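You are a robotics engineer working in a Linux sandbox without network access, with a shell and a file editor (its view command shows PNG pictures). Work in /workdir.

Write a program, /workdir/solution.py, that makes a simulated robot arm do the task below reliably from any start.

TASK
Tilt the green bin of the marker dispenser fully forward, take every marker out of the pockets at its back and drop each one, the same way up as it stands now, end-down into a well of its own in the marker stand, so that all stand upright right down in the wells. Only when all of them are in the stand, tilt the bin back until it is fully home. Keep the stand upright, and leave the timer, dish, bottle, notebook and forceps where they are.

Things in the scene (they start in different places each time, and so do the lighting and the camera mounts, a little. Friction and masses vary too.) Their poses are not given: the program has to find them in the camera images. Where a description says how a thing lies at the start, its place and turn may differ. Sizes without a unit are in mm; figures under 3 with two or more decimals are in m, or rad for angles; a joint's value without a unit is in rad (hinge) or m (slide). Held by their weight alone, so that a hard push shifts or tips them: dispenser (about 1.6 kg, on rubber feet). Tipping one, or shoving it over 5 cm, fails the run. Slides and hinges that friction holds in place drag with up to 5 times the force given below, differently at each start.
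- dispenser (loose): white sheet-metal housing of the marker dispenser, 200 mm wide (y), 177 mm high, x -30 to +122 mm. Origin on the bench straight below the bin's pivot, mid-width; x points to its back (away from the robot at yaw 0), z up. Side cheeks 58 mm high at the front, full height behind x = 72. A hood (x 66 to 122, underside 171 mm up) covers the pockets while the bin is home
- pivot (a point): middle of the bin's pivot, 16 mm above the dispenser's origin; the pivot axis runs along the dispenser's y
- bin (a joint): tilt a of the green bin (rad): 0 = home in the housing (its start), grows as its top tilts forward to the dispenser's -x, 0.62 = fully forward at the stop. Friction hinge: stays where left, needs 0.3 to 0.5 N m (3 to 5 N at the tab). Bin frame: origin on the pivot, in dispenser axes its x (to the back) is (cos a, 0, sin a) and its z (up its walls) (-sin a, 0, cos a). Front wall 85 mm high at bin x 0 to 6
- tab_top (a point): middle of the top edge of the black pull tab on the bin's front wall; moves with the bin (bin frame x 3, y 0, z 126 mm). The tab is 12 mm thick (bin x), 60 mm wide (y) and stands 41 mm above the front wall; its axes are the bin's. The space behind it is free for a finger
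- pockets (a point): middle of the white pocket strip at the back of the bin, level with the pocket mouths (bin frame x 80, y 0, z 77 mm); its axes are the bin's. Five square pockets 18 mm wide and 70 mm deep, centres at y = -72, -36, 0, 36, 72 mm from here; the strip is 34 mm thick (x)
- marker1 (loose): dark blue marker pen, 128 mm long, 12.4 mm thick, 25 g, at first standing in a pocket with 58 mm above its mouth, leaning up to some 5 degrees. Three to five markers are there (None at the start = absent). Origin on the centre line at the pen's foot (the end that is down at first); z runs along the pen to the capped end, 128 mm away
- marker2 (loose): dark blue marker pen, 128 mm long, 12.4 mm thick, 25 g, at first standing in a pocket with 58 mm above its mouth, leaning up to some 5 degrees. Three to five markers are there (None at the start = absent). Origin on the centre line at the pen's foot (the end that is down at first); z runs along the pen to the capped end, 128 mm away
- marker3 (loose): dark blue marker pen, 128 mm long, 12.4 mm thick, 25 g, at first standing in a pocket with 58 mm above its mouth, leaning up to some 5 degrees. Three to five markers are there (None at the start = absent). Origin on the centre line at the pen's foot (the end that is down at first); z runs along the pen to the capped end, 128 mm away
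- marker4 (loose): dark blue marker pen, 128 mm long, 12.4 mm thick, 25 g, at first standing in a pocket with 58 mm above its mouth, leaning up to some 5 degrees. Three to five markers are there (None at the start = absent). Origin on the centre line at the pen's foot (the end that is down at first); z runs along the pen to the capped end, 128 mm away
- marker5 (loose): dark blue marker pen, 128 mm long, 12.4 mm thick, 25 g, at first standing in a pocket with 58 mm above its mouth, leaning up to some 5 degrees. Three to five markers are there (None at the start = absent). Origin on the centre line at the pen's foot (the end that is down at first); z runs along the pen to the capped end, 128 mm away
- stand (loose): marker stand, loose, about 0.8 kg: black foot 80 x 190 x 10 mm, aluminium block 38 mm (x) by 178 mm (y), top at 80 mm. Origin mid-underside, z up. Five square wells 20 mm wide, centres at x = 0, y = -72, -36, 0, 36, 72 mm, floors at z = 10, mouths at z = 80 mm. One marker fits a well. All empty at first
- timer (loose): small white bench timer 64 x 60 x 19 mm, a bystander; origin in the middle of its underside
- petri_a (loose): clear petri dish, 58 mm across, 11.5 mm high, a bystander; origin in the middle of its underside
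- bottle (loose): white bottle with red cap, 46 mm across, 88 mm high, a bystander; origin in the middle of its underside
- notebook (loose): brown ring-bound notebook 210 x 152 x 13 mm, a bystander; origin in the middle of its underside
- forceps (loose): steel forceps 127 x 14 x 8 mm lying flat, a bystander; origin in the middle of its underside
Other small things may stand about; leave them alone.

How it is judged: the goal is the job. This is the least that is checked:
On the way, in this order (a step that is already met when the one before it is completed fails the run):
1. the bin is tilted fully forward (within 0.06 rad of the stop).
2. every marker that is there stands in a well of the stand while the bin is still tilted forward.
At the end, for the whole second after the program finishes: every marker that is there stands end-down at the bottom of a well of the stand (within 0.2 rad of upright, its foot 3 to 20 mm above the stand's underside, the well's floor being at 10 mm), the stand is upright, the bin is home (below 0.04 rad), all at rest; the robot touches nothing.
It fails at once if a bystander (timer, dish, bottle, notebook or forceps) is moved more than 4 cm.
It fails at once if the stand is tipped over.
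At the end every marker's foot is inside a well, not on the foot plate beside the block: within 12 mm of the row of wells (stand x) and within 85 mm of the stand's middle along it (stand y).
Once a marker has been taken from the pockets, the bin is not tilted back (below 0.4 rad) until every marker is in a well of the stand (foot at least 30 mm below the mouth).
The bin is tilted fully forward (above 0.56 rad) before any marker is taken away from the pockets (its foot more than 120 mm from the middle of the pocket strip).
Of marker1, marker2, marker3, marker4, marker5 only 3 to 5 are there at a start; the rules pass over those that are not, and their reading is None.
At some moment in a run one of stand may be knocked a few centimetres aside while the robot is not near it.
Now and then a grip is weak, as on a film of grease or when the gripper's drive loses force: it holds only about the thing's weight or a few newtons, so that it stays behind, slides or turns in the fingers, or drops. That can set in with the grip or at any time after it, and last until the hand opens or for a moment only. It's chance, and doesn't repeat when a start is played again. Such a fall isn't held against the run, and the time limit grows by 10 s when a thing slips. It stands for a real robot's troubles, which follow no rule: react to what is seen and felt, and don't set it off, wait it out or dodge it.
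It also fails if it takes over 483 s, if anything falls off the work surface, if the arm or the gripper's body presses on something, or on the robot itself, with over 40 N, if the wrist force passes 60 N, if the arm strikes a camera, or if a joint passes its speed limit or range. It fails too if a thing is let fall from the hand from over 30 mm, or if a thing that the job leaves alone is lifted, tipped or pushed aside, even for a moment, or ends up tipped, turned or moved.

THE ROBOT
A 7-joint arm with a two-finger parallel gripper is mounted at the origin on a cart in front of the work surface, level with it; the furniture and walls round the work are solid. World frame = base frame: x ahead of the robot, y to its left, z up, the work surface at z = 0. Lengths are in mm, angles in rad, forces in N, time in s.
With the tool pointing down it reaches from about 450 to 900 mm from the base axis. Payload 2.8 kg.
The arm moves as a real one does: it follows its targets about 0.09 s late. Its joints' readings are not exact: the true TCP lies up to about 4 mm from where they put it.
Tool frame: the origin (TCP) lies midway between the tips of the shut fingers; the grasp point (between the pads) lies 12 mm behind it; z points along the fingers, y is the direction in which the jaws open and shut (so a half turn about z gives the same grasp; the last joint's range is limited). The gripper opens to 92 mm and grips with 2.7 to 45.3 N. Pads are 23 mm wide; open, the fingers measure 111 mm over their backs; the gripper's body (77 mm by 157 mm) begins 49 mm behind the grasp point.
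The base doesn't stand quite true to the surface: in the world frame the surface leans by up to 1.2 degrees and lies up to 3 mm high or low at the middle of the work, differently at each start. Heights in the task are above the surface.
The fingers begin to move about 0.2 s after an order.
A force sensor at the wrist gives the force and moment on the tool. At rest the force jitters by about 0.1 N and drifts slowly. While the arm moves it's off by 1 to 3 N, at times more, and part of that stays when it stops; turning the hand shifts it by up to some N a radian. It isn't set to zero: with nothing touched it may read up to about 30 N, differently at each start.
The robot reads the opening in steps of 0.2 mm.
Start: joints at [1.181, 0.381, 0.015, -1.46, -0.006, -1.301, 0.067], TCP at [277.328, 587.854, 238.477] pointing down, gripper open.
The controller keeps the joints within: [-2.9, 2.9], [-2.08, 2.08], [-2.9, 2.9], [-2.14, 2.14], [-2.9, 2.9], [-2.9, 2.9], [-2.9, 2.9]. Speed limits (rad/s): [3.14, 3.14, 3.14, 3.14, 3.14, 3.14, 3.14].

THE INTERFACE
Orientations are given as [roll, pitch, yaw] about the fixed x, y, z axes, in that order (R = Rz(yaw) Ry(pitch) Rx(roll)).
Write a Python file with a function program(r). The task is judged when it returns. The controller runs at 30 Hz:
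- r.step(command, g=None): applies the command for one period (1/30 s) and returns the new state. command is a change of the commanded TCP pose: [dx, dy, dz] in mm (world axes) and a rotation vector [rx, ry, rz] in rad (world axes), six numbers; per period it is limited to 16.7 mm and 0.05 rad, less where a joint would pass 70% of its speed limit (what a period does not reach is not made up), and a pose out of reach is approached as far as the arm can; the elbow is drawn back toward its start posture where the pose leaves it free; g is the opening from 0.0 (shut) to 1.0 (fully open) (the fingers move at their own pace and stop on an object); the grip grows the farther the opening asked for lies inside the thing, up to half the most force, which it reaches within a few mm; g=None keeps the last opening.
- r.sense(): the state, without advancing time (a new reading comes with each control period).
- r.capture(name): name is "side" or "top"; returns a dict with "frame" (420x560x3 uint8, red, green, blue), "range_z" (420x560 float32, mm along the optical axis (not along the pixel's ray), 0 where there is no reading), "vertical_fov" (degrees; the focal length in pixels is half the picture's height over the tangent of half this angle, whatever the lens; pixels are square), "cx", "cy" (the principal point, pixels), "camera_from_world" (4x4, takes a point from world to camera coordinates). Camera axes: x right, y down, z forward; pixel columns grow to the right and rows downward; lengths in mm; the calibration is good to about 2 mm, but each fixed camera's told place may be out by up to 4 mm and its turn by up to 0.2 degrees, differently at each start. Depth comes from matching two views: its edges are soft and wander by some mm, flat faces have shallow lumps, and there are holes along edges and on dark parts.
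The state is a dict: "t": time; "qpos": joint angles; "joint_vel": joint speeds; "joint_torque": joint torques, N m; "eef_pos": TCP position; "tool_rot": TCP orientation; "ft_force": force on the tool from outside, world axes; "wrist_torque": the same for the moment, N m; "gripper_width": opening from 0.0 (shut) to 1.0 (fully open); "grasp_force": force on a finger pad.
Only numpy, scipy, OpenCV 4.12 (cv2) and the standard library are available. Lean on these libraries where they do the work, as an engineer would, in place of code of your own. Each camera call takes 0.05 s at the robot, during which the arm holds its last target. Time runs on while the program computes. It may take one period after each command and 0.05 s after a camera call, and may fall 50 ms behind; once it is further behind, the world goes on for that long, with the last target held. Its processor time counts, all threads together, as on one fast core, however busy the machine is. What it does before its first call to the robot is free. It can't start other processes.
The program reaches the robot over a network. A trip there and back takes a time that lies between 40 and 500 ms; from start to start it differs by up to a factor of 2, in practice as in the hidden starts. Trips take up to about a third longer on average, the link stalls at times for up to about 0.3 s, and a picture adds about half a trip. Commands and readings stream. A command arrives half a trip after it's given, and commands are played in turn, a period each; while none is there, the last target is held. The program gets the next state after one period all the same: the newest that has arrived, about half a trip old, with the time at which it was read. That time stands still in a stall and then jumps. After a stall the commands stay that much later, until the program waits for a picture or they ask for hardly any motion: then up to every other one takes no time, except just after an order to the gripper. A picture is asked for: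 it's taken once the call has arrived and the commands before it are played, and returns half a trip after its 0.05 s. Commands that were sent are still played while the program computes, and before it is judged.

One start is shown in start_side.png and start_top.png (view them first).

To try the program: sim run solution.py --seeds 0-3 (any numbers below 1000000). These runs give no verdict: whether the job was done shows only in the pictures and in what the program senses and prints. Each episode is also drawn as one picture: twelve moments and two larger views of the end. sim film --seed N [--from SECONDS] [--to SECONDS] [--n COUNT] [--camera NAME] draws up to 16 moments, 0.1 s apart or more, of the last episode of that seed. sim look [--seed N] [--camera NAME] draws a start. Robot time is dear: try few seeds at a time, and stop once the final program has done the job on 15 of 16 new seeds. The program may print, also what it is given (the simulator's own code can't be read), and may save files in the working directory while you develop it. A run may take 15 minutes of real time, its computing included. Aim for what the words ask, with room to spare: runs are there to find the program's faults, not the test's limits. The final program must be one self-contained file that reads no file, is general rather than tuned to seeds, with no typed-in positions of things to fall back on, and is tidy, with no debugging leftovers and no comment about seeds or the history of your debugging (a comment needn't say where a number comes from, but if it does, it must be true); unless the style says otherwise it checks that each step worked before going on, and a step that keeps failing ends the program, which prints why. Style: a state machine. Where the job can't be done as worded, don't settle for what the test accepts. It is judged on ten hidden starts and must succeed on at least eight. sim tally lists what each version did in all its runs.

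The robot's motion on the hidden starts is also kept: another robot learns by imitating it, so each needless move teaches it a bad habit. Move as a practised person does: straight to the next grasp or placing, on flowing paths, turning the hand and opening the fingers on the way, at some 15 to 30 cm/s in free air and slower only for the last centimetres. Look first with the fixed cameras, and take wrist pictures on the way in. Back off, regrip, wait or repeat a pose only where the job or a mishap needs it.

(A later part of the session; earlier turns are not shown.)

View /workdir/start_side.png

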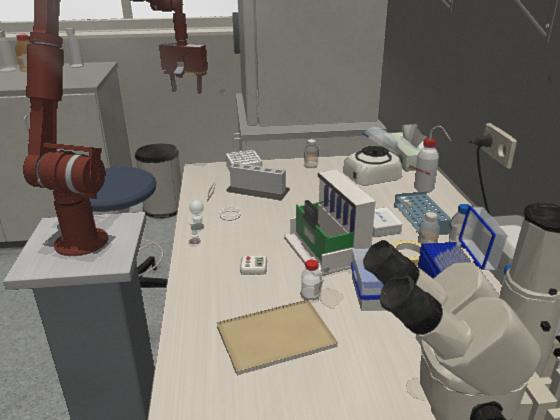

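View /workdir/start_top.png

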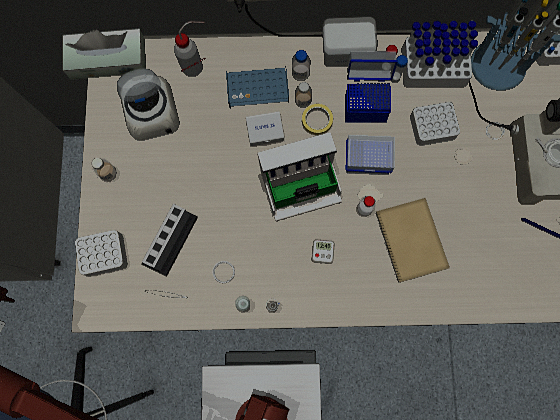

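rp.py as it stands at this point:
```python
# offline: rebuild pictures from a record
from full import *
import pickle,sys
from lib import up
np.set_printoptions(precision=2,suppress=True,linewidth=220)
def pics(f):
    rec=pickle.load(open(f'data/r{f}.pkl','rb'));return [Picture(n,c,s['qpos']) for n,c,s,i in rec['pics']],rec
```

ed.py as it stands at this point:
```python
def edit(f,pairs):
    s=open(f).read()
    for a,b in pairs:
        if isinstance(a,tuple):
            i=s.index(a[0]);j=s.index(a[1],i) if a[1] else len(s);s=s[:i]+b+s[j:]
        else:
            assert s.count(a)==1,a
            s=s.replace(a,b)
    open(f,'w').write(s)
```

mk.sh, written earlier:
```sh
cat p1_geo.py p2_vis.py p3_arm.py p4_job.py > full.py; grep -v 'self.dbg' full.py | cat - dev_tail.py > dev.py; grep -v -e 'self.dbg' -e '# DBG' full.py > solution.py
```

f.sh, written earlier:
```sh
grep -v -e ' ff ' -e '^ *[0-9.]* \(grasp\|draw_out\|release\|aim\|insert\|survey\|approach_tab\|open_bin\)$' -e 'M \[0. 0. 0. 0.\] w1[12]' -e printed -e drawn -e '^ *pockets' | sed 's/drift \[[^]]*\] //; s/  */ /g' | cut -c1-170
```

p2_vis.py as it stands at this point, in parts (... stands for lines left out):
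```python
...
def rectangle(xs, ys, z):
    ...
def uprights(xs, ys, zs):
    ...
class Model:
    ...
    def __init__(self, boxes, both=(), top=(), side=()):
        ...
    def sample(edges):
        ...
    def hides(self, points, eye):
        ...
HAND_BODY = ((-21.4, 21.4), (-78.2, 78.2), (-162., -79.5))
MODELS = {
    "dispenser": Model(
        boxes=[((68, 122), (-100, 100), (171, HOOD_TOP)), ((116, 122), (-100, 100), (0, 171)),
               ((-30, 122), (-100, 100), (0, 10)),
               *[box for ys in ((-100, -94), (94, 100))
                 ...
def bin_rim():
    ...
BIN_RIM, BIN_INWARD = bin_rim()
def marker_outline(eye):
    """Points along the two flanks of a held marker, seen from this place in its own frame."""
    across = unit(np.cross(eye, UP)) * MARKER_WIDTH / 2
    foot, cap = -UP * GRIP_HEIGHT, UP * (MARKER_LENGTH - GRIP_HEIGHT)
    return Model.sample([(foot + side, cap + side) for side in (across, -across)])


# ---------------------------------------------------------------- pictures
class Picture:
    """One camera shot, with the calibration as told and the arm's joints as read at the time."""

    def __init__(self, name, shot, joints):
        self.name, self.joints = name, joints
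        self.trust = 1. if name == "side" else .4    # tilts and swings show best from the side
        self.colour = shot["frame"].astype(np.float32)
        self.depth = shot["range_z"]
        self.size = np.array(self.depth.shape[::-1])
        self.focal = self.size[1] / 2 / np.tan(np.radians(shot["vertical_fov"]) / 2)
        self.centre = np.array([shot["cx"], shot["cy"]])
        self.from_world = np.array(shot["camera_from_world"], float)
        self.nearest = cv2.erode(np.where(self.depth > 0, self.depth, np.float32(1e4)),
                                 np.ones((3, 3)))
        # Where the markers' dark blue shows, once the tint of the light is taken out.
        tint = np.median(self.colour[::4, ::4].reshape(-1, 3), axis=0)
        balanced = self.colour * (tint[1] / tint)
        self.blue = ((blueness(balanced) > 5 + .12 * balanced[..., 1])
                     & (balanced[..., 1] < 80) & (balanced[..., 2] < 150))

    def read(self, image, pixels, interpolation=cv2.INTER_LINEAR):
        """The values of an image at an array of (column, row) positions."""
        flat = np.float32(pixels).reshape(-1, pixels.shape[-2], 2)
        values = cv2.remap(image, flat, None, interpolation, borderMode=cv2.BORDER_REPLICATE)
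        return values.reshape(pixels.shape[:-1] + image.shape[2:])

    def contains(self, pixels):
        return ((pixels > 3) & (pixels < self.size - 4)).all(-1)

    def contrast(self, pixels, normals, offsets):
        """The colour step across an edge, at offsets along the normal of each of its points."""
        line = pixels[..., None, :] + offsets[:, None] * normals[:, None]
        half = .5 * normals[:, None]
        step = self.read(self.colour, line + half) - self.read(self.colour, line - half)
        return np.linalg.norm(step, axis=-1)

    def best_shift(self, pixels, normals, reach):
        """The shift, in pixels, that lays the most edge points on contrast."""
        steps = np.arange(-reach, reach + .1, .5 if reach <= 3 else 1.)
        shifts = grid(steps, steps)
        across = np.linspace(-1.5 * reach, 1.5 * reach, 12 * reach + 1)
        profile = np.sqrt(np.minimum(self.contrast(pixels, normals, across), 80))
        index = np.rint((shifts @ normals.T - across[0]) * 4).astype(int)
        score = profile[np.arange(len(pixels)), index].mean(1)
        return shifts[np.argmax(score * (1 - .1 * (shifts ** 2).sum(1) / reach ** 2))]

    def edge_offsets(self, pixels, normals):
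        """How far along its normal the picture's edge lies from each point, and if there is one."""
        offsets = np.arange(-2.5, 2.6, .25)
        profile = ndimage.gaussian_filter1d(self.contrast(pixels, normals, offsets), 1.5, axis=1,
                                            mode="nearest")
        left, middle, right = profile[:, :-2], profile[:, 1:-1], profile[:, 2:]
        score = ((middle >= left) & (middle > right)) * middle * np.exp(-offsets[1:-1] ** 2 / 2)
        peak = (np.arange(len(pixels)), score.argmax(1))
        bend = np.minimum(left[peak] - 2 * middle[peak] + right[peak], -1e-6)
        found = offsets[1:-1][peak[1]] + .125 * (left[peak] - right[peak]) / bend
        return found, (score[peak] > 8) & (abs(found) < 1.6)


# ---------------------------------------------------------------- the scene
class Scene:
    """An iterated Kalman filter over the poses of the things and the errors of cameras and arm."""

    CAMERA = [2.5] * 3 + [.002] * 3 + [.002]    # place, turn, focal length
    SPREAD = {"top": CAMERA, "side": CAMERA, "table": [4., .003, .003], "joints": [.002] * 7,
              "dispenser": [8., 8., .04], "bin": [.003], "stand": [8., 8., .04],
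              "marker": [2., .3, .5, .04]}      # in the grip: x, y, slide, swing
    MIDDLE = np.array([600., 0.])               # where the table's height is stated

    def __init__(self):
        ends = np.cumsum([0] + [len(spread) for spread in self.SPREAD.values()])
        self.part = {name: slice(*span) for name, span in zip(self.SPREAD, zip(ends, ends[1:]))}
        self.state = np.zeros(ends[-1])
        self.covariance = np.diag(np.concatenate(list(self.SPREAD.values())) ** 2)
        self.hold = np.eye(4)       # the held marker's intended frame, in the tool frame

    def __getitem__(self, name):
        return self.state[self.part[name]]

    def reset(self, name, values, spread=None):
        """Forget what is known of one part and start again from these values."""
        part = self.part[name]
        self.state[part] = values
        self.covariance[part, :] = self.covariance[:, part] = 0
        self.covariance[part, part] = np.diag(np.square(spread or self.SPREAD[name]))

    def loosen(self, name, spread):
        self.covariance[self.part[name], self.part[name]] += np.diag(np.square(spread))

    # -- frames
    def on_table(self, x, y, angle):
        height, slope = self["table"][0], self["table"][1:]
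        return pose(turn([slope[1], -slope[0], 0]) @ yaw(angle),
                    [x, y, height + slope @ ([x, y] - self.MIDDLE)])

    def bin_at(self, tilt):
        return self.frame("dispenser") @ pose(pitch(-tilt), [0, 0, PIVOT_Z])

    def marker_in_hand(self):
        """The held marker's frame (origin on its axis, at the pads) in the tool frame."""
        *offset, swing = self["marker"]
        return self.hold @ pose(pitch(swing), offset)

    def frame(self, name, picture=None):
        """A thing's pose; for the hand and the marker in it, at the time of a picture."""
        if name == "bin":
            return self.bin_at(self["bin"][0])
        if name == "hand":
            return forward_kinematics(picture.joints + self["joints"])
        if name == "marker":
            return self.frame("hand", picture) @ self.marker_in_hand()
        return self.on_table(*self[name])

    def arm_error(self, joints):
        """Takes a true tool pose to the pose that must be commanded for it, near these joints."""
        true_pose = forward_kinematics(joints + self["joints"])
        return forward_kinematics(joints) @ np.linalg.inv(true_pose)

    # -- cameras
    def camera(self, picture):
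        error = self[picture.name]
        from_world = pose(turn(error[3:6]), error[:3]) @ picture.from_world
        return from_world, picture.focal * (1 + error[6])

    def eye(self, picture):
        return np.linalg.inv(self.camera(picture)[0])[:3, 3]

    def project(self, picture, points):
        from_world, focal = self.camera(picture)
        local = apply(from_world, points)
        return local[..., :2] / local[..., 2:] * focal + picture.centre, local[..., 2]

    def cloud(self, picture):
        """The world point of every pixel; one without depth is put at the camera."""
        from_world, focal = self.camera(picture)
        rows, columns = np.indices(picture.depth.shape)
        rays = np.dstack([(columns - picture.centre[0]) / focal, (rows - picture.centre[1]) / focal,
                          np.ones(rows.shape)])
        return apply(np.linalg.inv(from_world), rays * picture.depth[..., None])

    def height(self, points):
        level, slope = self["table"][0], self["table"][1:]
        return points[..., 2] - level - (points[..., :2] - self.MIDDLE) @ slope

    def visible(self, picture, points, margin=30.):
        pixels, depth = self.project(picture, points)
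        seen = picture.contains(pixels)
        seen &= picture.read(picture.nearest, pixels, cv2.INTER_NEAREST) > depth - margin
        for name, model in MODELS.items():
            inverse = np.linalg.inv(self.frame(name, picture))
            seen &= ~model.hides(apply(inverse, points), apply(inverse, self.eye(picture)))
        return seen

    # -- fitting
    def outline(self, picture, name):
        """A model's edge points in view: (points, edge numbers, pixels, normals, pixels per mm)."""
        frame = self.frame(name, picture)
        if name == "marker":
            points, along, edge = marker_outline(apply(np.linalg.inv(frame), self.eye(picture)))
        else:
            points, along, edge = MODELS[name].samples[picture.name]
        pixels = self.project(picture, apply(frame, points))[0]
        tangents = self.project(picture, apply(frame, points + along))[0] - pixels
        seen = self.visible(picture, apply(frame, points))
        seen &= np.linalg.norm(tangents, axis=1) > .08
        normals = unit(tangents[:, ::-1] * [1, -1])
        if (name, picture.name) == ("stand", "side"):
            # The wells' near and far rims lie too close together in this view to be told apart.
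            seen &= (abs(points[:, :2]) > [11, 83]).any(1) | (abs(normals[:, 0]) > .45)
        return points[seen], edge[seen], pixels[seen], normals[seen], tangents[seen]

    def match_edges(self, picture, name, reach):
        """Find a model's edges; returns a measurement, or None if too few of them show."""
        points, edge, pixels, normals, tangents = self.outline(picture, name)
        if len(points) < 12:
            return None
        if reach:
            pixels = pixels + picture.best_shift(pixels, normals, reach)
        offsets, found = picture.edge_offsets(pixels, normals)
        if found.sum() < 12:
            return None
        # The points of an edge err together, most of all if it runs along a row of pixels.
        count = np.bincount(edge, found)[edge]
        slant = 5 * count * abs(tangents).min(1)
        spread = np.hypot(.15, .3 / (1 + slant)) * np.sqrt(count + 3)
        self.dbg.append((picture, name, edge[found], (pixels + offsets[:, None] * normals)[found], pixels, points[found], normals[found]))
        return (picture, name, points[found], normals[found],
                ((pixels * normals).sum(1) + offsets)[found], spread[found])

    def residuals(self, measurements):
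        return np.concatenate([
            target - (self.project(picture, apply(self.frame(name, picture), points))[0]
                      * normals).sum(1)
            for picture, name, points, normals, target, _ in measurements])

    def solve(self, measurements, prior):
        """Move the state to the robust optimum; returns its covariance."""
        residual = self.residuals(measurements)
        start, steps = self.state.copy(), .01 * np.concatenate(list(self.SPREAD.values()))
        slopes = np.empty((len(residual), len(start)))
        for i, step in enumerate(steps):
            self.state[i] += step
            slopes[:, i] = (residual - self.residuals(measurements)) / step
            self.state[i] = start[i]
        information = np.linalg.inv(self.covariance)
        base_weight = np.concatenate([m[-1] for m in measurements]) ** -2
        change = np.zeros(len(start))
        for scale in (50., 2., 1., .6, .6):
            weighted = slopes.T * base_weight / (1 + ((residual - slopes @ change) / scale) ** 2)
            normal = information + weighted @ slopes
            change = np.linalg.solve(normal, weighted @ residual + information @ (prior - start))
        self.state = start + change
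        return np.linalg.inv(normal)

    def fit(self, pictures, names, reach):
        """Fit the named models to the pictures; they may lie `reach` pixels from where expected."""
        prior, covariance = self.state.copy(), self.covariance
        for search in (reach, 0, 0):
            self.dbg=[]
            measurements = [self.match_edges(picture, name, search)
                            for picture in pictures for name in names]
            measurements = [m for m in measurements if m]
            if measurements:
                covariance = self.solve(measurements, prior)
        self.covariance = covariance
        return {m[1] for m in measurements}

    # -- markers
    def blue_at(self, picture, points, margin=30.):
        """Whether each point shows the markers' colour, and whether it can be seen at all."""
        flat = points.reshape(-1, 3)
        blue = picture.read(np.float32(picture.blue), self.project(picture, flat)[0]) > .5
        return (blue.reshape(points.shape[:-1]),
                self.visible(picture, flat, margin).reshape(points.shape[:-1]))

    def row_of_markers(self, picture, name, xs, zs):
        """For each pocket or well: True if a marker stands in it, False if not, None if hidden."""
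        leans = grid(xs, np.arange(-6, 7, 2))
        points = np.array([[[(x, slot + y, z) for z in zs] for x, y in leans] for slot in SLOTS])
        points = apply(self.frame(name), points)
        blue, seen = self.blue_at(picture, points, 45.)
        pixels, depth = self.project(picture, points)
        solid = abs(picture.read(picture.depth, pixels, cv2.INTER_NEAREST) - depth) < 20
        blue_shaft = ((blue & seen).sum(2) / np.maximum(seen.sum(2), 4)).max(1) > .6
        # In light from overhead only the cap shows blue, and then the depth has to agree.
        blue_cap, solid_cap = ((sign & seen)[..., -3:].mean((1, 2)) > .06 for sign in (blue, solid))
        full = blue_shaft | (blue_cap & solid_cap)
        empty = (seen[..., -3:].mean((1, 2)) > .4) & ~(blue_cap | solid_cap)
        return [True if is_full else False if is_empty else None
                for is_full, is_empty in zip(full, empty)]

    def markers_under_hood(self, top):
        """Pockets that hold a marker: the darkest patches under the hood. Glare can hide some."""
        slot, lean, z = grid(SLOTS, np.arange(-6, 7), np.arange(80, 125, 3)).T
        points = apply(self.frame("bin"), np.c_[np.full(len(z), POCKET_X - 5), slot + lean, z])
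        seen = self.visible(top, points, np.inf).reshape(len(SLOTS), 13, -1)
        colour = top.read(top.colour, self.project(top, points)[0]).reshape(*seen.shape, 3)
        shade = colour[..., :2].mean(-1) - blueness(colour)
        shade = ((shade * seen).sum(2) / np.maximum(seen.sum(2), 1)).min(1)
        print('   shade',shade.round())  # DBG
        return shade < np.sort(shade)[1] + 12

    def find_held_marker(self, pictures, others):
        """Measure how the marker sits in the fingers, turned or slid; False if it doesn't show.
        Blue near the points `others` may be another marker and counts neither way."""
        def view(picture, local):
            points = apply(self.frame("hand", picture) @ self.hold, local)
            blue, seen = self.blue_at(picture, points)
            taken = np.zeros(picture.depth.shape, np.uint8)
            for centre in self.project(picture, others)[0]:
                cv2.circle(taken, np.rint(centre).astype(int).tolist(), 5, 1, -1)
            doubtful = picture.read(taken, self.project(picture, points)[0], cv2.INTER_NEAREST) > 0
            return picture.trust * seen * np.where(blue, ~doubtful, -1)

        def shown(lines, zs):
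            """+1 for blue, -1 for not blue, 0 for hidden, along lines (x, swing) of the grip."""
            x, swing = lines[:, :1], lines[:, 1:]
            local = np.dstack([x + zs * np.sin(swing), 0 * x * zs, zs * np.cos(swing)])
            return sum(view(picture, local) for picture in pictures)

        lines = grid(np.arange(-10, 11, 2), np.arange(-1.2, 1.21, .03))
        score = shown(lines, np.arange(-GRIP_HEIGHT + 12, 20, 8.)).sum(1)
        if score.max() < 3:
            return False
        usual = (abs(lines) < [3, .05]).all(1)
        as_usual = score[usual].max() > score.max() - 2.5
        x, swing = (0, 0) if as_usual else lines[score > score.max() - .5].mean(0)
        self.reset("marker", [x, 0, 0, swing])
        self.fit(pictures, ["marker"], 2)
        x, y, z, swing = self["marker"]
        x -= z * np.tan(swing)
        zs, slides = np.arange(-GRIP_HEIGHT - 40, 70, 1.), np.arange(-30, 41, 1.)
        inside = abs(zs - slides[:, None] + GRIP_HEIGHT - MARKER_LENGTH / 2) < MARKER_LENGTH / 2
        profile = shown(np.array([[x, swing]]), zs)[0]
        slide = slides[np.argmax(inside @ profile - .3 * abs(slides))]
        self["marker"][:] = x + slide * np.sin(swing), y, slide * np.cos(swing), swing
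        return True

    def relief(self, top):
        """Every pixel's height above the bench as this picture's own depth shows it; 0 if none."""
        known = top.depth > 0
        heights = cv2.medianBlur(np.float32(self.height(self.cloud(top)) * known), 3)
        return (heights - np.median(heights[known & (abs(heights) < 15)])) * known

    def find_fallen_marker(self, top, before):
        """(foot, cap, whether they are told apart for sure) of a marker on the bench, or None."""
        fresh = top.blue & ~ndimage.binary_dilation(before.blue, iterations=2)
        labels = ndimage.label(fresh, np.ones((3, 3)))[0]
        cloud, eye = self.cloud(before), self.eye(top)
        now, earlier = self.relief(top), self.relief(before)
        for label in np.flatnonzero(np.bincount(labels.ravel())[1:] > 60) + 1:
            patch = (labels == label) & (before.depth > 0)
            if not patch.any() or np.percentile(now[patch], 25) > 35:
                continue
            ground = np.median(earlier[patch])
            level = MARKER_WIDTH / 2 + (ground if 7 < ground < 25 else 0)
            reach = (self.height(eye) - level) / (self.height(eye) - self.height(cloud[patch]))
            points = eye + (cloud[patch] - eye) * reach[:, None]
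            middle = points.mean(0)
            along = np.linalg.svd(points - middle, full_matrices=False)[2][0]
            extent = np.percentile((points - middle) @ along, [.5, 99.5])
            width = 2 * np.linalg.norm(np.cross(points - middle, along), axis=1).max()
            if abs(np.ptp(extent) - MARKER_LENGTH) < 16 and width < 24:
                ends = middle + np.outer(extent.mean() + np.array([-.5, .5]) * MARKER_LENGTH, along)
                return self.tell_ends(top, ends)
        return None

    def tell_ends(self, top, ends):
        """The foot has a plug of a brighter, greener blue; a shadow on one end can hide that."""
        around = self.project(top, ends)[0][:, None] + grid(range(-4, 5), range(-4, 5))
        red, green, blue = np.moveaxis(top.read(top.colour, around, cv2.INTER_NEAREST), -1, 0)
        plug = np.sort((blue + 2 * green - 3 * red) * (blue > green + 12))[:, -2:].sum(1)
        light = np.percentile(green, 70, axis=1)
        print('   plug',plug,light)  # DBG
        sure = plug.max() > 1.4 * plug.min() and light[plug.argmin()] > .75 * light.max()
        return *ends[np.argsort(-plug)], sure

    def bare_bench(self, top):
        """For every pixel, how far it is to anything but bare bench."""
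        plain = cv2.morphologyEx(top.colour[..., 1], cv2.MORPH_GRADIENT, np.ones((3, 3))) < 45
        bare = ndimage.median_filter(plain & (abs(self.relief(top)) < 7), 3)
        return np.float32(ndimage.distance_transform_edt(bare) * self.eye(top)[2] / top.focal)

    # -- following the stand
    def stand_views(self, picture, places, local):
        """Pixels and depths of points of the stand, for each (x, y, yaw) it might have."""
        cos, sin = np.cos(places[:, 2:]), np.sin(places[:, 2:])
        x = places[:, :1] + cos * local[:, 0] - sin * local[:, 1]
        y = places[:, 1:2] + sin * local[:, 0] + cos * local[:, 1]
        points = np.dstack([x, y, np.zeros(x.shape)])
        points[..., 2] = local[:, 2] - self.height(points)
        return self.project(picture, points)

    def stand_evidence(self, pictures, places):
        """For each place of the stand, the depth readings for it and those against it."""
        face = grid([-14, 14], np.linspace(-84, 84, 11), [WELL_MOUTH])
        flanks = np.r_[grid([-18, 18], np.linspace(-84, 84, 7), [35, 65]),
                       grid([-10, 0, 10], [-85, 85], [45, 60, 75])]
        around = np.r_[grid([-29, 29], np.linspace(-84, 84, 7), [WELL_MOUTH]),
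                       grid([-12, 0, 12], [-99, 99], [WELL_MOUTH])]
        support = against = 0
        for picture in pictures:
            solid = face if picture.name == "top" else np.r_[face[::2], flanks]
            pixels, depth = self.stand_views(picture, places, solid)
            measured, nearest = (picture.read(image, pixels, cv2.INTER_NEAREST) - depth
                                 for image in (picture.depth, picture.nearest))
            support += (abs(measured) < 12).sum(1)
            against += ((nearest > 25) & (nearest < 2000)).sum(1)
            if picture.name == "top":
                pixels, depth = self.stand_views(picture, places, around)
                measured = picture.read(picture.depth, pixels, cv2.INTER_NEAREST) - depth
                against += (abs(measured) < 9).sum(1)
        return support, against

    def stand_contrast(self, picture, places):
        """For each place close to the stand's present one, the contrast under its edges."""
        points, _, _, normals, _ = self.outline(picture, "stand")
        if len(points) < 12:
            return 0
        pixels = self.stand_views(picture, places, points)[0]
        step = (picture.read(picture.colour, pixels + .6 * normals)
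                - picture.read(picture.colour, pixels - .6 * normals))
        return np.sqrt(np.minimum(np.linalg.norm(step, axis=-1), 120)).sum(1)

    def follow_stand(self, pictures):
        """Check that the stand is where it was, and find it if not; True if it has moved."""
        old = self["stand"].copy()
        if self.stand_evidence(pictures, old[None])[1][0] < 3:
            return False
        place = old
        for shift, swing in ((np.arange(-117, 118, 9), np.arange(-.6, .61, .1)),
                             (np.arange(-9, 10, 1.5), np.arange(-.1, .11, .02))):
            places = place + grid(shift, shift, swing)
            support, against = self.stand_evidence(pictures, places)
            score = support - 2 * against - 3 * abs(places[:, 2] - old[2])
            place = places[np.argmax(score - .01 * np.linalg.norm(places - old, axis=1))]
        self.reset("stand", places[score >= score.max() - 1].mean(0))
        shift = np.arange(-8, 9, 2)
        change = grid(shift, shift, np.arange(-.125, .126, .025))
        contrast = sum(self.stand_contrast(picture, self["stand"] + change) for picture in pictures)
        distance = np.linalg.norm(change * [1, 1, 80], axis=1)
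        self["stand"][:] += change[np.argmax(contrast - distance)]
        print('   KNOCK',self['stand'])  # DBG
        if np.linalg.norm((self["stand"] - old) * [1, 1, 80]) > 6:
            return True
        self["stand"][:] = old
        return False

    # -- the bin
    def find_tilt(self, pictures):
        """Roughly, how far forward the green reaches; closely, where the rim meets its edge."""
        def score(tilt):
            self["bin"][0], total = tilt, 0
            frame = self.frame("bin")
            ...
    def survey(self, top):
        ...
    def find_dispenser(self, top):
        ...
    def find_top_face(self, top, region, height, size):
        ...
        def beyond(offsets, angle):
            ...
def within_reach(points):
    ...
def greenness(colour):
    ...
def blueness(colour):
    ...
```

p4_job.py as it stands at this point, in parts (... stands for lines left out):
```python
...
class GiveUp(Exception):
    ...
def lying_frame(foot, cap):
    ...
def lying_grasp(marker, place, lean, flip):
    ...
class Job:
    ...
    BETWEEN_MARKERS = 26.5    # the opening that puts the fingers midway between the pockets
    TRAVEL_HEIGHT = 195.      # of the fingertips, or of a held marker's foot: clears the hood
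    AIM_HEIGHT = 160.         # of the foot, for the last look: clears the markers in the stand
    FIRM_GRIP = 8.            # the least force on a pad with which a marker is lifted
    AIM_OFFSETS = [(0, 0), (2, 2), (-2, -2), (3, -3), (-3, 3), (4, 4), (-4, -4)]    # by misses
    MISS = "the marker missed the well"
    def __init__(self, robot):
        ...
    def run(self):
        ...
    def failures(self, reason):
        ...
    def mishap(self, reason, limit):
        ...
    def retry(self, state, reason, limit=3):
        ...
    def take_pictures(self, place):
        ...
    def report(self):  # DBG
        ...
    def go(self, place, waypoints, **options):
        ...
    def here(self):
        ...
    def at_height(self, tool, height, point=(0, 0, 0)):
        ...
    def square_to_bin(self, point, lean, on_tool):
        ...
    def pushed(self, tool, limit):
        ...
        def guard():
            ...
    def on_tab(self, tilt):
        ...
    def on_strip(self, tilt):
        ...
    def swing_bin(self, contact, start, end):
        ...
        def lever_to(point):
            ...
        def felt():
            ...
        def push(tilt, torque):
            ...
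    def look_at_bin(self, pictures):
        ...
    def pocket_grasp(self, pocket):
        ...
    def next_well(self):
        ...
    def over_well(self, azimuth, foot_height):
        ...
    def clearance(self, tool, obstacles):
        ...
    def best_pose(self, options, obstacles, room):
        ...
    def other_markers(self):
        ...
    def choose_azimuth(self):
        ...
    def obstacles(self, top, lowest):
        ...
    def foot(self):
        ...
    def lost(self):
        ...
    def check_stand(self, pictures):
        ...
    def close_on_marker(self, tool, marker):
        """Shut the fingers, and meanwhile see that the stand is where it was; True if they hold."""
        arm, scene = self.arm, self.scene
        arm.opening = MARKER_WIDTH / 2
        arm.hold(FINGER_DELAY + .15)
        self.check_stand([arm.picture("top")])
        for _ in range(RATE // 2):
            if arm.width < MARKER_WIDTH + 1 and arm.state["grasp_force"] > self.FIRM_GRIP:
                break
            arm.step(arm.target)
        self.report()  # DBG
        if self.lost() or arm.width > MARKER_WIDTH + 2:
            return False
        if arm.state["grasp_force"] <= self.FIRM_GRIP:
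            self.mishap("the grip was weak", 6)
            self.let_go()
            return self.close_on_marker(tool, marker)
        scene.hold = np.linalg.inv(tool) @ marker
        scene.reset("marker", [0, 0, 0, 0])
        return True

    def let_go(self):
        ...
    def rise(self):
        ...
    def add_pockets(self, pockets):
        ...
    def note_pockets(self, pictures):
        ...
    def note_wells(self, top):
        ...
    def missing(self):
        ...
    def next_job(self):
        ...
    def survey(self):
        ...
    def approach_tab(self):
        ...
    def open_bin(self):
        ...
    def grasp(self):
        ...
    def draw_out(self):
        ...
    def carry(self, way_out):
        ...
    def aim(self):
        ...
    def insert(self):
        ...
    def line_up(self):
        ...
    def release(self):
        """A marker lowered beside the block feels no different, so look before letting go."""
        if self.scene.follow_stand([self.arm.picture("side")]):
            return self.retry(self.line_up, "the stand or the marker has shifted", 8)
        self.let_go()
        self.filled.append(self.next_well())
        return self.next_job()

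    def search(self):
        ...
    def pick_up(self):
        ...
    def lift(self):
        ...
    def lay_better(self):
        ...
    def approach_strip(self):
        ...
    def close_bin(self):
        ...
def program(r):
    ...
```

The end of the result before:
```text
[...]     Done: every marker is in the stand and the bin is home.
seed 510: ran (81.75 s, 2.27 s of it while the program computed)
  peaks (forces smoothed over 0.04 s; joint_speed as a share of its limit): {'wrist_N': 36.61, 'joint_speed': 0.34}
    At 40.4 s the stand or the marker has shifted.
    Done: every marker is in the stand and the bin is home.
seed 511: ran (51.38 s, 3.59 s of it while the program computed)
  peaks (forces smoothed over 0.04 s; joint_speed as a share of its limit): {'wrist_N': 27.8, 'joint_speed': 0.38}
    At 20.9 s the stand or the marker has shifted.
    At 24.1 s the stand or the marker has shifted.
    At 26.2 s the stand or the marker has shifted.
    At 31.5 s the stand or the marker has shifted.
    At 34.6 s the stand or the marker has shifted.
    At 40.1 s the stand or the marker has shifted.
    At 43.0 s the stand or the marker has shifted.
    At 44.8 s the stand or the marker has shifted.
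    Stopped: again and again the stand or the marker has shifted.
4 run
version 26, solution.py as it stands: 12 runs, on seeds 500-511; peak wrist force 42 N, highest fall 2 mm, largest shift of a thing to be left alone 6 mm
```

```bash
cd /workdir && sim run dev.py --seeds 511 | sh f.sh | grep -v ' pk '
```

```bash
cd /workdir && ls -t pics/film_*_511.png
```

```text
seed 511: stopped at 108.91 s: the program stopped with an error, or used up its computing time (108.91 s, 5.59 s of it while the program computed)
 peaks (forces smoothed over 0.04 s; joint_speed as a share of its limit): {'wrist_N': 27.01, 'joint_speed': 0.38}
 Traceback (most recent call last):
 File "/workdir/dev.py", line 1396, in program
 nm='data/r%d.pkl'%os.getpid();pickle.dump(rec,open(nm,'wb'));print('saved',nm)
 ~~~~~~~~~~~^^^^^^^^^^^^^^^^^^^
 OSError: [Errno 27] File too large
 face 0.88 face 0.73 shade [-5. -6. 39. -6. -5.]
 [4, 3, 1, 0] [4, 3, 1, 0, 2]
 err [-0.2 -1.5 -0.1] D [ 496.95 -178.15 0.13] S [658.44 178.64 3. ] bin [0.] M [0. 0. 0. 0.] w26.5 f0.0
 hinge 658
 err [ 0.1 -2.5 -0.1] D [ 496.58 -178.91 0.12] S [657.84 177.55 3. ] bin [0.601] M [0. 0. 0. 0.] w26.5 f0.0
 KNOCK [657.34782366 173.52238379 2.99249911]
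 err [ 0.7 -1.9 -0.3] D [ 496.71 -178.39 0.12] S [658.18 178.21 3. ] bin [0.601] M [-0.42 0. 0. 0. ] w11.8 f22.6
 force [1.1 0.7 1.1]
 KNOCK [658.47514033 173.60699777 2.98523574]
 err [ 0.1 -1.8 0.1] D [ 496.7 -178.39 0.12] S [658.1 178.07 3. ] bin [0.601] M [-0.42 0. 0. 0. ] w11.8 f22.6
 KNOCK [658.10043578 175.5669977 2.97911224]
 err [ 0.8 -1.8 -0.4] D [ 496.54 -178.51 0.13] S [657.8 178.04 3. ] bin [0.601] M [-0.15 0. 0. -0. ] w11.8 f22.6
 force [0.8 0.9 1.3]
 KNOCK [665.80006339 159.29477356 3.02691051]
 At 31.4 s the stand or the marker has shifted.
 31.4 line_up
 KNOCK [657.80006339 176.29477356 2.98191051]
 err [ 0.8 -1.8 -0.3] D [ 496.52 -178.57 0.13] S [658.03 177.91 3. ] bin [0.601] M [ 1.26 -0. 0. 0. ] w11.8 f22.6
 At 34.0 s the stand or the marker has shifted.
 34.0 line_up
 KNOCK [658.03335938 175.41450259 3.00401785]
 err [ 0.8 -1.7 -0.4] D [ 496.43 -178.49 0.13] S [657.72 177.88 3. ] bin [0.601] M [ 0.5 -0. 0. 0.01] w11.8 f22.6
 force [0.6 1. 1.2]
 KNOCK [652.71869228 139.88045983 3.00738391]
 At 39.0 s the stand or the marker has shifted.
 39.0 line_up
 KNOCK [658.21869228 176.88045983 2.98238391]
 err [ 0.7 -1.8 -0.3] D [ 496.41 -178.55 0.13] S [658.04 177.82 3. ] bin [0.601] M [ 0.94 -0. -1. -0.01] w11.8 f22.6
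 At 41.7 s the stand or the marker has shifted.
 41.7 line_up
 KNOCK [658.34175675 177.12200967 2.98422779]
 err [ 0.7 -1.7 -0.4] D [ 496.35 -178.52 0.13] S [657.82 177.91 3. ] bin [0.601] M [-0.1 0. -1. 0. ] w11.8 f22.6
 force [1. 0.8 1.2]
 KNOCK [656.67613569 172.62228262 3.02530123]
 err [-0.2 -1.8 0.1] D [ 496.34 -178.53 0.13] S [657.96 177.85 3. ] bin [0.601] M [-0.1 0. -1. 0. ] w12.0 f22.6
 KNOCK [658.46065841 175.34681759 2.98025712]
 err [ 0.9 -1.7 -0. ] D [ 496.19 -178.51 0.13] S [657.99 177.89 3. ] bin [0.601] M [ 0.31 0. -1. -0.01] w11.8 f22.6
 force [1.1 0.8 1.2]
 KNOCK [656.92268872 165.52993065 2.98811277]
 At 58.2 s the stand or the marker has shifted.
 58.2 line_up
 err [ 0.9 -1.9 0.1] D [ 496.21 -178.52 0.13] S [655.33 159.85 2.99] bin [0.601] M [ 0.42 0. -1. -0.01] w11.8 f22.6
 force [1.4 1. 5.5]
 At 62.8 s the marker missed the well.
 62.8 line_up
 KNOCK [658.33100305 175.84781261 2.99312822]
 err [ 0.9 -1.9 0.2] D [ 496.2 -178.57 0.13] S [657.89 177.81 3. ] bin [0.601] M [0.57 0. 0. 0.01] w11.8 f22.6
 At 64.8 s the stand or the marker has shifted.
 64.8 line_up
 KNOCK [659.38984347 176.56329721 2.98373222]
 err [ 1. -1.7 0.1] D [ 496.15 -178.52 0.13] S [657.89 177.82 3. ] bin [0.601] M [-0.48 0. 0. -0. ] w11.8 f22.6
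 force [1.1 0.7 1. ]
 KNOCK [647.63880243 110.69873754 2.97743468]
 At 69.7 s the stand or the marker has shifted.
 69.7 line_up
 KNOCK [659.63880243 175.69873754 3.00743468]
 err [ 0.9 -1.8 0.1] D [ 496.14 -178.58 0.13] S [657.86 177.95 3. ] bin [0.601] M [ 1.64 -0. -3. -0. ] w12.0 f22.6
 At 72.7 s the stand or the marker has shifted.
 72.7 line_up
 err [ 1. -1.7 0.2] D [ 496.08 -178.53 0.13] S [657.87 177.82 3. ] bin [0.601] M [-0.03 0. 0. -0.01] w11.8 f22.6
 force [0.8 0.8 1.3]
 err [-0.2 -2. 0.6] D [ 496.07 -178.53 0.13] S [657.82 177.87 3. ] bin [0.601] M [-0.03 0. -0. -0.01] w11.8 f22.7
 err [ 1. -1.6 0.4] D [ 496.05 -178.36 0.13] S [657.8 177.82 3. ] bin [0.601] M [ 0.94 -0. -4. -0.02] w11.8 f22.6
 force [0.6 0.8 1.2]
 KNOCK [652.67371394 136.69095342 2.99823038]
 At 89.7 s the stand or the marker has shifted.
 89.7 line_up
 KNOCK [659.79871394 176.81595342 2.99823038]
 err [ 1. -1.7 0.4] D [ 496.05 -178.42 0.13] S [658.02 177.9 3. ] bin [0.601] M [ 3.37 -0. -6. -0.02] w11.8 f22.6
 At 92.4 s the stand or the marker has shifted.
 92.4 line_up
 err [ 1.1 -1.6 0.6] D [ 496.01 -178.37 0.13] S [658.02 177.94 3. ] bin [0.601] M [ 0.88 0. 0. -0.01] w11.8 f22.6
 force [1. 0.9 1. ]
 KNOCK [658.7662946 172.9408291 3.00337134]
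 97.9 approach_strip
 err [ 0.4 -2. 1.5] D [ 496.49 -177.91 0.13] S [658.02 177.94 3. ] bin [0.603] M [ 0.85 0. -0. -0.01] w26.5 f0.0
 KNOCK [660.0162946 176.4408291 3.000038 ]
 wells [True, True, False, True, True]
 101.7 close_bin
 hinge 307
 err [ 0.6 -2.1 2. ] D [ 496.37 -177.46 0.13] S [658.33 178.71 3. ] bin [0.] M [ 0.82 0. -0. -0.01] w0.5 f0.0
 Done: every marker is in the stand and the bin is home.
1 run
```

```text
pics/film_107_511.png
pics/film_106_511.png
```

```bash
cd /workdir && f=$(ls -t data/r*.pkl | head -1); ls -la $f; rm $f; cat > inj4.py <<'E'
_rel=Job.release
def release(self):
    r=_rel(self)
    return None
Job.release=release
E
cat dev.py inj4.py > devk.py; sim run devk.py --seeds 511 | grep saved; f=$(ls -t data/r*.pkl | head -1 | tr -dc 0-9); cat > t35.py <<'E'
from rp import *
import io,contextlib,glob,os
np.set_printoptions(precision=0)
for n,f in enumerate(sorted(glob.glob('data/r*.pkl'),key=os.path.getmtime)[::-1][:14]+sorted(glob.glob('data/s3???.pkl'))):
    rec=pickle.load(open(f,'rb'));P=[Picture(n,c,s['qpos']) for n,c,s,i in rec['pics'][:10]];sc=Scene()
    with contextlib.redirect_stdout(io.StringIO()): sc.survey(P[1]);sc.fit(P[:2],['dispenser','stand'],5)
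    loc=np.r_[grid([-14, 14], np.linspace(-84, 84, 11), [WELL_MOUTH])[::2],grid([-18, 18], np.linspace(-84, 84, 7), [35, 65]),grid([-10, 0, 10], [-85, 85], [45, 60, 75])]
    W=apply(sc.frame('stand'),loc);fl=np.r_[grid([-19,19],np.linspace(-75,75,9),[35,50,65]),grid([-8,0,8],[-89,89],[35,50,65])];Wf=apply(sc.frame('stand'),fl)
    p=P[0];s=sc.visible(p,Wf,60);px,d=sc.project(p,Wf);e=(p.read(p.depth,px,cv2.INTER_NEAREST)-d)[s]
    print(f,'range %.0f'%d.mean(),np.percentile(e,[10,50,90]) if len(e) else '',np.ravel(sc.stand_evidence(P[:1],sc['stand'][None])))
    if n==0:
        ims=[]
        for p in(P[0],P[9]):
            (u,v),z=sc.project(p,apply(sc.frame('stand'),[0,0,50]));u,v=int(u),int(v);dd=p.depth[v-40:v+40,u-50:u+50]
            im=np.hstack([up(p.colour[v-40:v+40,u-50:u+50,::-1].astype('uint8'),7),up(cv2.applyColorMap(np.uint8(np.clip((dd-z)*.8+100,0,255)),cv2.COLORMAP_JET),7)])
            px,d=sc.project(p,W);g=p.read(p.nearest,px,cv2.INTER_NEAREST)-d
            for q in px[(g>25)&(g<2000)]:
                for o in(0,700): cv2.circle(im,tuple(int(x) for x in (q+.5-[u-50,v-40])*7+[o,0]),4,(255,0,255),-1)
            print(g[g>25]);ims.append(im)
        cv2.imwrite('pics/a.png',np.vstack(ims))
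E
python3 t35.py
```

View /workdir/pics/a.png

```text
-rw-r--r-- 1 agent agent 67108864 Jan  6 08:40 data/r5337.pkl
    saved data/r5398.pkl
data/r5398.pkl range 1560 [-424.  114.  150.] [12  4]
[78.]
[]
data/r4965.pkl range 1633 [-1615.    -0.     8.] [25  1]
data/r4713.pkl range 1633 [-1615.    -0.     8.] [25  1]
data/r4378.pkl range 1352 [-8. -3.  1.] [35  0]
data/r4168.pkl range 1352 [-8. -3.  1.] [35  0]
data/r3797.pkl range 1614 [-6.  1.  9.] [22  0]
data/r3174.pkl range 1316 [-9. -5.  2.] [28  0]
data/r3173.pkl range 1645 [-2.  4. 10.] [29  0]
data/r3172.pkl range 1285 [-6. -3.  6.] [28  0]
data/r3175.pkl range 1583 [-14.  -9.  -3.] [17  0]
data/r2843.pkl range 1386 [-5. -2.  3.] [35  0]
data/r2841.pkl range 1277 [-9. -1. 25.] [28  1]
data/r2842.pkl range 1340 [-21.  -3.   9.] [26  0]
data/r2770.pkl range 1322 [-17.  -1.  24.] [27  0]
data/s3315.pkl range 1602 [-0.  6. 13.] [33  0]
data/s3316.pkl range 1730 [-10.  -1.   7.] [12  1]
data/s3317.pkl range 1436 [-6. -1.  3.] [31  0]
data/s3318.pkl range 1388 [-21. -12.   0.] [18  0]
data/s3347.pkl range 1644 [-12.  -5.   5.] [14  3]
data/s3350.pkl range 1396 [-13.  -8.   7.] [18  0]
data/s3353.pkl range 1282 [-8.  0. 16.] [29  0]
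data/s3356.pkl range 1574 [-1614.    -1.    22.] [11  0]
data/s3379.pkl range 1512 [-4.  8. 24.] [26  0]
data/s3382.pkl range 1405 [-4.  2. 23.] [31  0]
data/s3385.pkl range 1265 [-12.  -3.   1.] [28  0]
data/s3388.pkl range 1638 [-1635.    -3.    19.] [20  0]
data/s3411.pkl range 1686 [-12.  -7.  16.] [22  1]
data/s3414.pkl range 1331 [-6. -0. 20.] [32  0]
data/s3417.pkl range 1313 [-3.  2.  7.] [33  0]
data/s3420.pkl range 1295 [-4. -1.  3.] [35  0]
data/s3443.pkl range 1651 [-4.  1.  7.] [29  0]
data/s3446.pkl range 1674 [-13.  -2.   5.] [19  2]
data/s3449.pkl range 1342 [-18.  -7.   3.] [27  0]
data/s3452.pkl range 1552 [-6. -1.  5.] [26  0]
data/s3475.pkl range 1607 [-1.  3.  9.] [34  0]
data/s3478.pkl range 1627 [-1603.     6.    12.] [19  1]
data/s3481.pkl range 1622 [-19. -10.  -4.] [23  0]
data/s3484.pkl range 1329 [-1360.    -5.    23.] [23  3]
```

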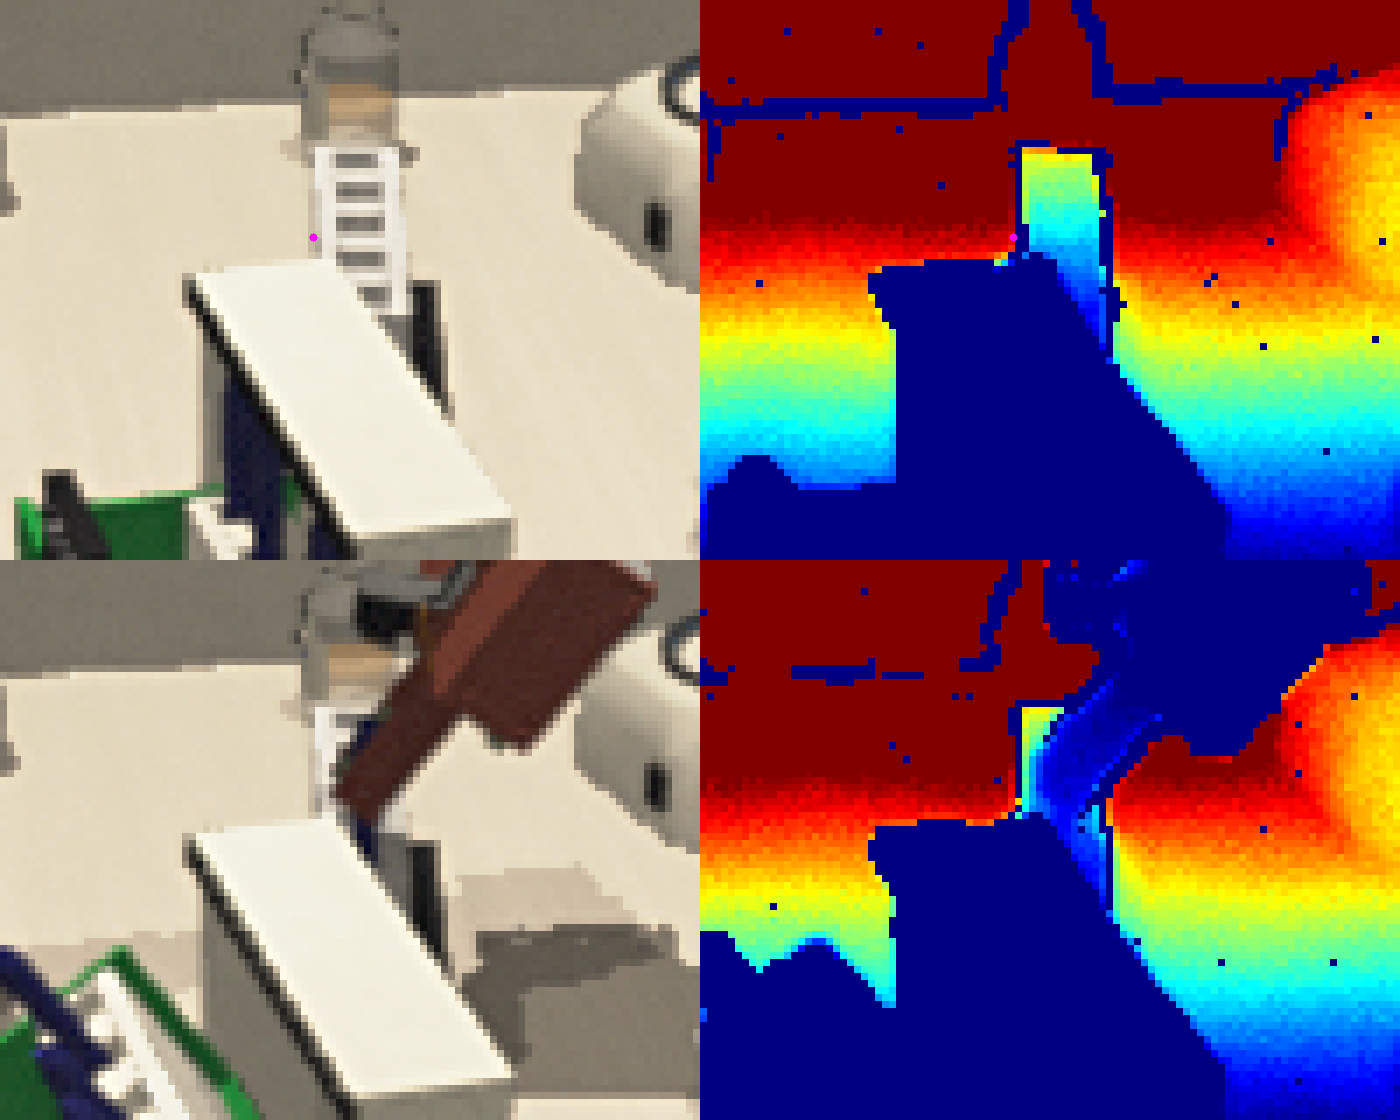

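```bash
cd /workdir && python3 - <<'E'
from ed import edit
edit('p2_vis.py',[
("""            measured, nearest = (picture.read(image, pixels, cv2.INTER_NEAREST) - depth
                                 for image in (picture.depth, picture.nearest))
""","""            swollen = cv2.erode(picture.nearest, np.ones((3, 3)))    # the depth's edges wander
            measured, nearest = (picture.read(image, pixels, cv2.INTER_NEAREST) - depth
                                 for image in (picture.depth, swollen))
"""),
(("    def follow_stand(self, pictures):","        place = old\n"),
'''    def stand_in_doubt(self, pictures):
        return self.stand_evidence(pictures, self["stand"][None])[1][0] >= 3

    def follow_stand(self, pictures):
        """Check that the stand is where it was, and find it if not; True if it has moved."""
        if not self.stand_in_doubt(pictures):
            return False
        old = self["stand"].copy()
'''),
("""        self.reset("stand", places[score >= score.max() - 1].mean(0))
""","""        place = places[score >= score.max() - 1].mean(0)
        support, against = self.stand_evidence(pictures, old[None])
        gain = score.max() - (support - 2 * against)[0]
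        print('   doubt gain %.0f dist %.0f'%(gain,np.linalg.norm((place - old) * [1, 1, 80])))  # DBG
        if gain < 8 or np.linalg.norm((place - old) * [1, 1, 80]) < 10:
            return False
        self.reset("stand", place)
"""),
(("""        if np.linalg.norm((self["stand"] - old) * [1, 1, 80]) > 6:""","    # -- the bin"),"        return True\n\n"),
])
edit('p4_job.py',[("""        if self.scene.follow_stand([self.arm.picture("side")]):
""","""        scene, side = self.scene, self.arm.picture("side")
        if scene.stand_in_doubt([side]) and scene.follow_stand([side, self.arm.picture("top")]):
""")])
E
sh mk.sh; cat > t36.py <<'E'
from rp import *
import io,contextlib,glob,os,copy,re
np.set_printoptions(precision=0);rng=np.random.default_rng(1);seen=set();tot=np.zeros(5)
for f in sorted(glob.glob('data/r*.pkl'),key=os.path.getmtime)[::-1][:40]+sorted(glob.glob('data/s3???.pkl')):
    rec=pickle.load(open(f,'rb'))
    if len(rec['pics'])<2 or rec['pics'][1][0]!='top': continue
    key=rec['pics'][1][1]['camera_from_world'][0][3].round(3)
    if key in seen: continue
    seen.add(key);P=[Picture(n,c,s['qpos']) for n,c,s,i in rec['pics']];sc=Scene();out=[];buf=io.StringIO()
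    with contextlib.redirect_stdout(io.StringIO()): sc.survey(P[1]);sc.fit(P[:2],['dispenser','stand'],5)
    mx=0;aim=None;miss=[]
    for i,p in enumerate(P):
        pair=p.name=='side' and i+1<len(P) and rec['pics'][i+1][2]['t']-rec['pics'][i][2]['t']<1.1
        Q=P[i:i+2] if pair else [p]
        with contextlib.redirect_stdout(buf):
            if pair or p.name=='top': sc.follow_stand(Q);sc.loosen('stand',[1,1,.007]);sc.fit(Q,['stand'],3)
        mx=max(mx,sc.stand_evidence([p],sc['stand'][None])[1][0])
        if p.name=='side' and 10<rec['pics'][i][2]['gripper_width']*92<14:
            a=np.arange(24)*np.pi/12;miss.append(int((sc.stand_evidence([p],sc['stand']+np.c_[40*np.cos(a),40*np.sin(a),0*a])[1]<3).sum()))
            if pair and aim is None: sc.dbg=None;aim=(copy.deepcopy(sc),Q)
    E=[]
    if aim:
        for k in range(8):
            s=copy.deepcopy(aim[0]);a=k*np.pi/4+.2;d=rng.uniform(35,85);s['stand'][:]+=[d*np.cos(a),d*np.sin(a),rng.normal()*.04]
            with contextlib.redirect_stdout(io.StringIO()): m=s.follow_stand(aim[1]);s.fit(aim[1],['stand'],3);s.loosen('stand',[1,1,.007]);s.fit(aim[1],['stand'],3)
            E.append(np.linalg.norm((s['stand']-aim[0]['stand'])*[1,1,72]))
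    if f[5]=='r' or mx>1: print(f[5:-4],'max against',mx,'side-miss',miss[:8],re.findall(r'gain (\S+ dist \S+)',buf.getvalue()),np.array(E))
E
python3 t36.py
```

```text
r5398 max against 0 side-miss [3, 2] [] [0. 0. 0. 0. 0. 0. 0. 0.]
r4965 max against 1 side-miss [0, 0, 0, 0, 0, 0, 0, 0] ['32 dist 79'] [0. 1. 0. 0. 0. 0. 0. 0.]
r4378 max against 0 side-miss [2, 2, 2, 3, 2, 5] [] [0. 0. 0. 0. 0. 0. 0. 0.]
r3797 max against 0 side-miss [5, 6, 0, 0, 0, 0, 0, 0] ['30 dist 54'] [0. 0. 0. 0. 0. 0. 0. 0.]
r3174 max against 0 side-miss [0, 1, 0, 0, 0, 1, 0, 0] ['26 dist 58'] [0. 0. 0. 0. 0. 0. 0. 0.]
r3173 max against 0 side-miss [0, 0, 0, 0, 0, 0] ['60 dist 86'] [0. 0. 0. 0. 0. 0. 0. 0.]
r3172 max against 0 side-miss [0, 0, 0, 0, 0, 0] [] [0. 0. 0. 0. 0. 0. 0. 0.]
r3175 max against 0 side-miss [] [] []
r2843 max against 0 side-miss [0, 0, 0, 0] ['23 dist 44'] [0. 0. 0. 0. 0. 0. 0. 0.]
r2841 max against 0 side-miss [0, 0, 0, 0, 0] ['24 dist 44'] [0. 0. 0. 0. 0. 0. 0. 0.]
r2842 max against 0 side-miss [0, 0, 0] ['47 dist 41'] [0. 0. 0. 0. 0. 0. 0. 0.]
r2770 max against 0 side-miss [0, 0, 0, 0, 0] ['34 dist 12', '34 dist 23'] [0. 0. 0. 0. 0. 0. 0. 0.]
r2458 max against 0 side-miss [0, 0, 0] ['122 dist 82'] [0. 0. 0. 0. 0. 0. 0. 0.]
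r2397 max against 1 side-miss [0, 0, 0, 0, 0, 0] ['66 dist 56'] [0. 0. 0. 0. 0. 0. 0. 0.]
r2400 max against 0 side-miss [2, 2, 2] ['41 dist 39'] [0. 0. 0. 0. 0. 0. 0. 0.]
r1875 max against 0 side-miss [0, 0, 0] ['62 dist 40'] [0. 0. 0. 0. 0. 0. 0. 0.]
r1844 max against 0 side-miss [1, 2, 1, 1] [] [0. 0. 0. 0. 0. 0. 0. 0.]
r1843 max against 0 side-miss [0, 0, 0, 0] ['139 dist 51'] [0. 0. 0. 0. 0. 0. 0. 0.]
r1839 max against 0 side-miss [1, 2, 1] ['113 dist 54'] [2. 2. 2. 2. 2. 2. 2. 2.]
r1842 max against 0 side-miss [0, 0, 0] ['60 dist 29', '20 dist 18'] [0. 0. 0. 0. 0. 0. 0. 0.]
r1708 max against 0 side-miss [0, 0, 0, 0] ['47 dist 52'] [0. 0. 0. 0. 0. 0. 0. 0.]
r1706 max against 0 side-miss [0, 0, 0] ['128 dist 56'] [0. 1. 1. 1. 0. 2. 1. 1.]
```

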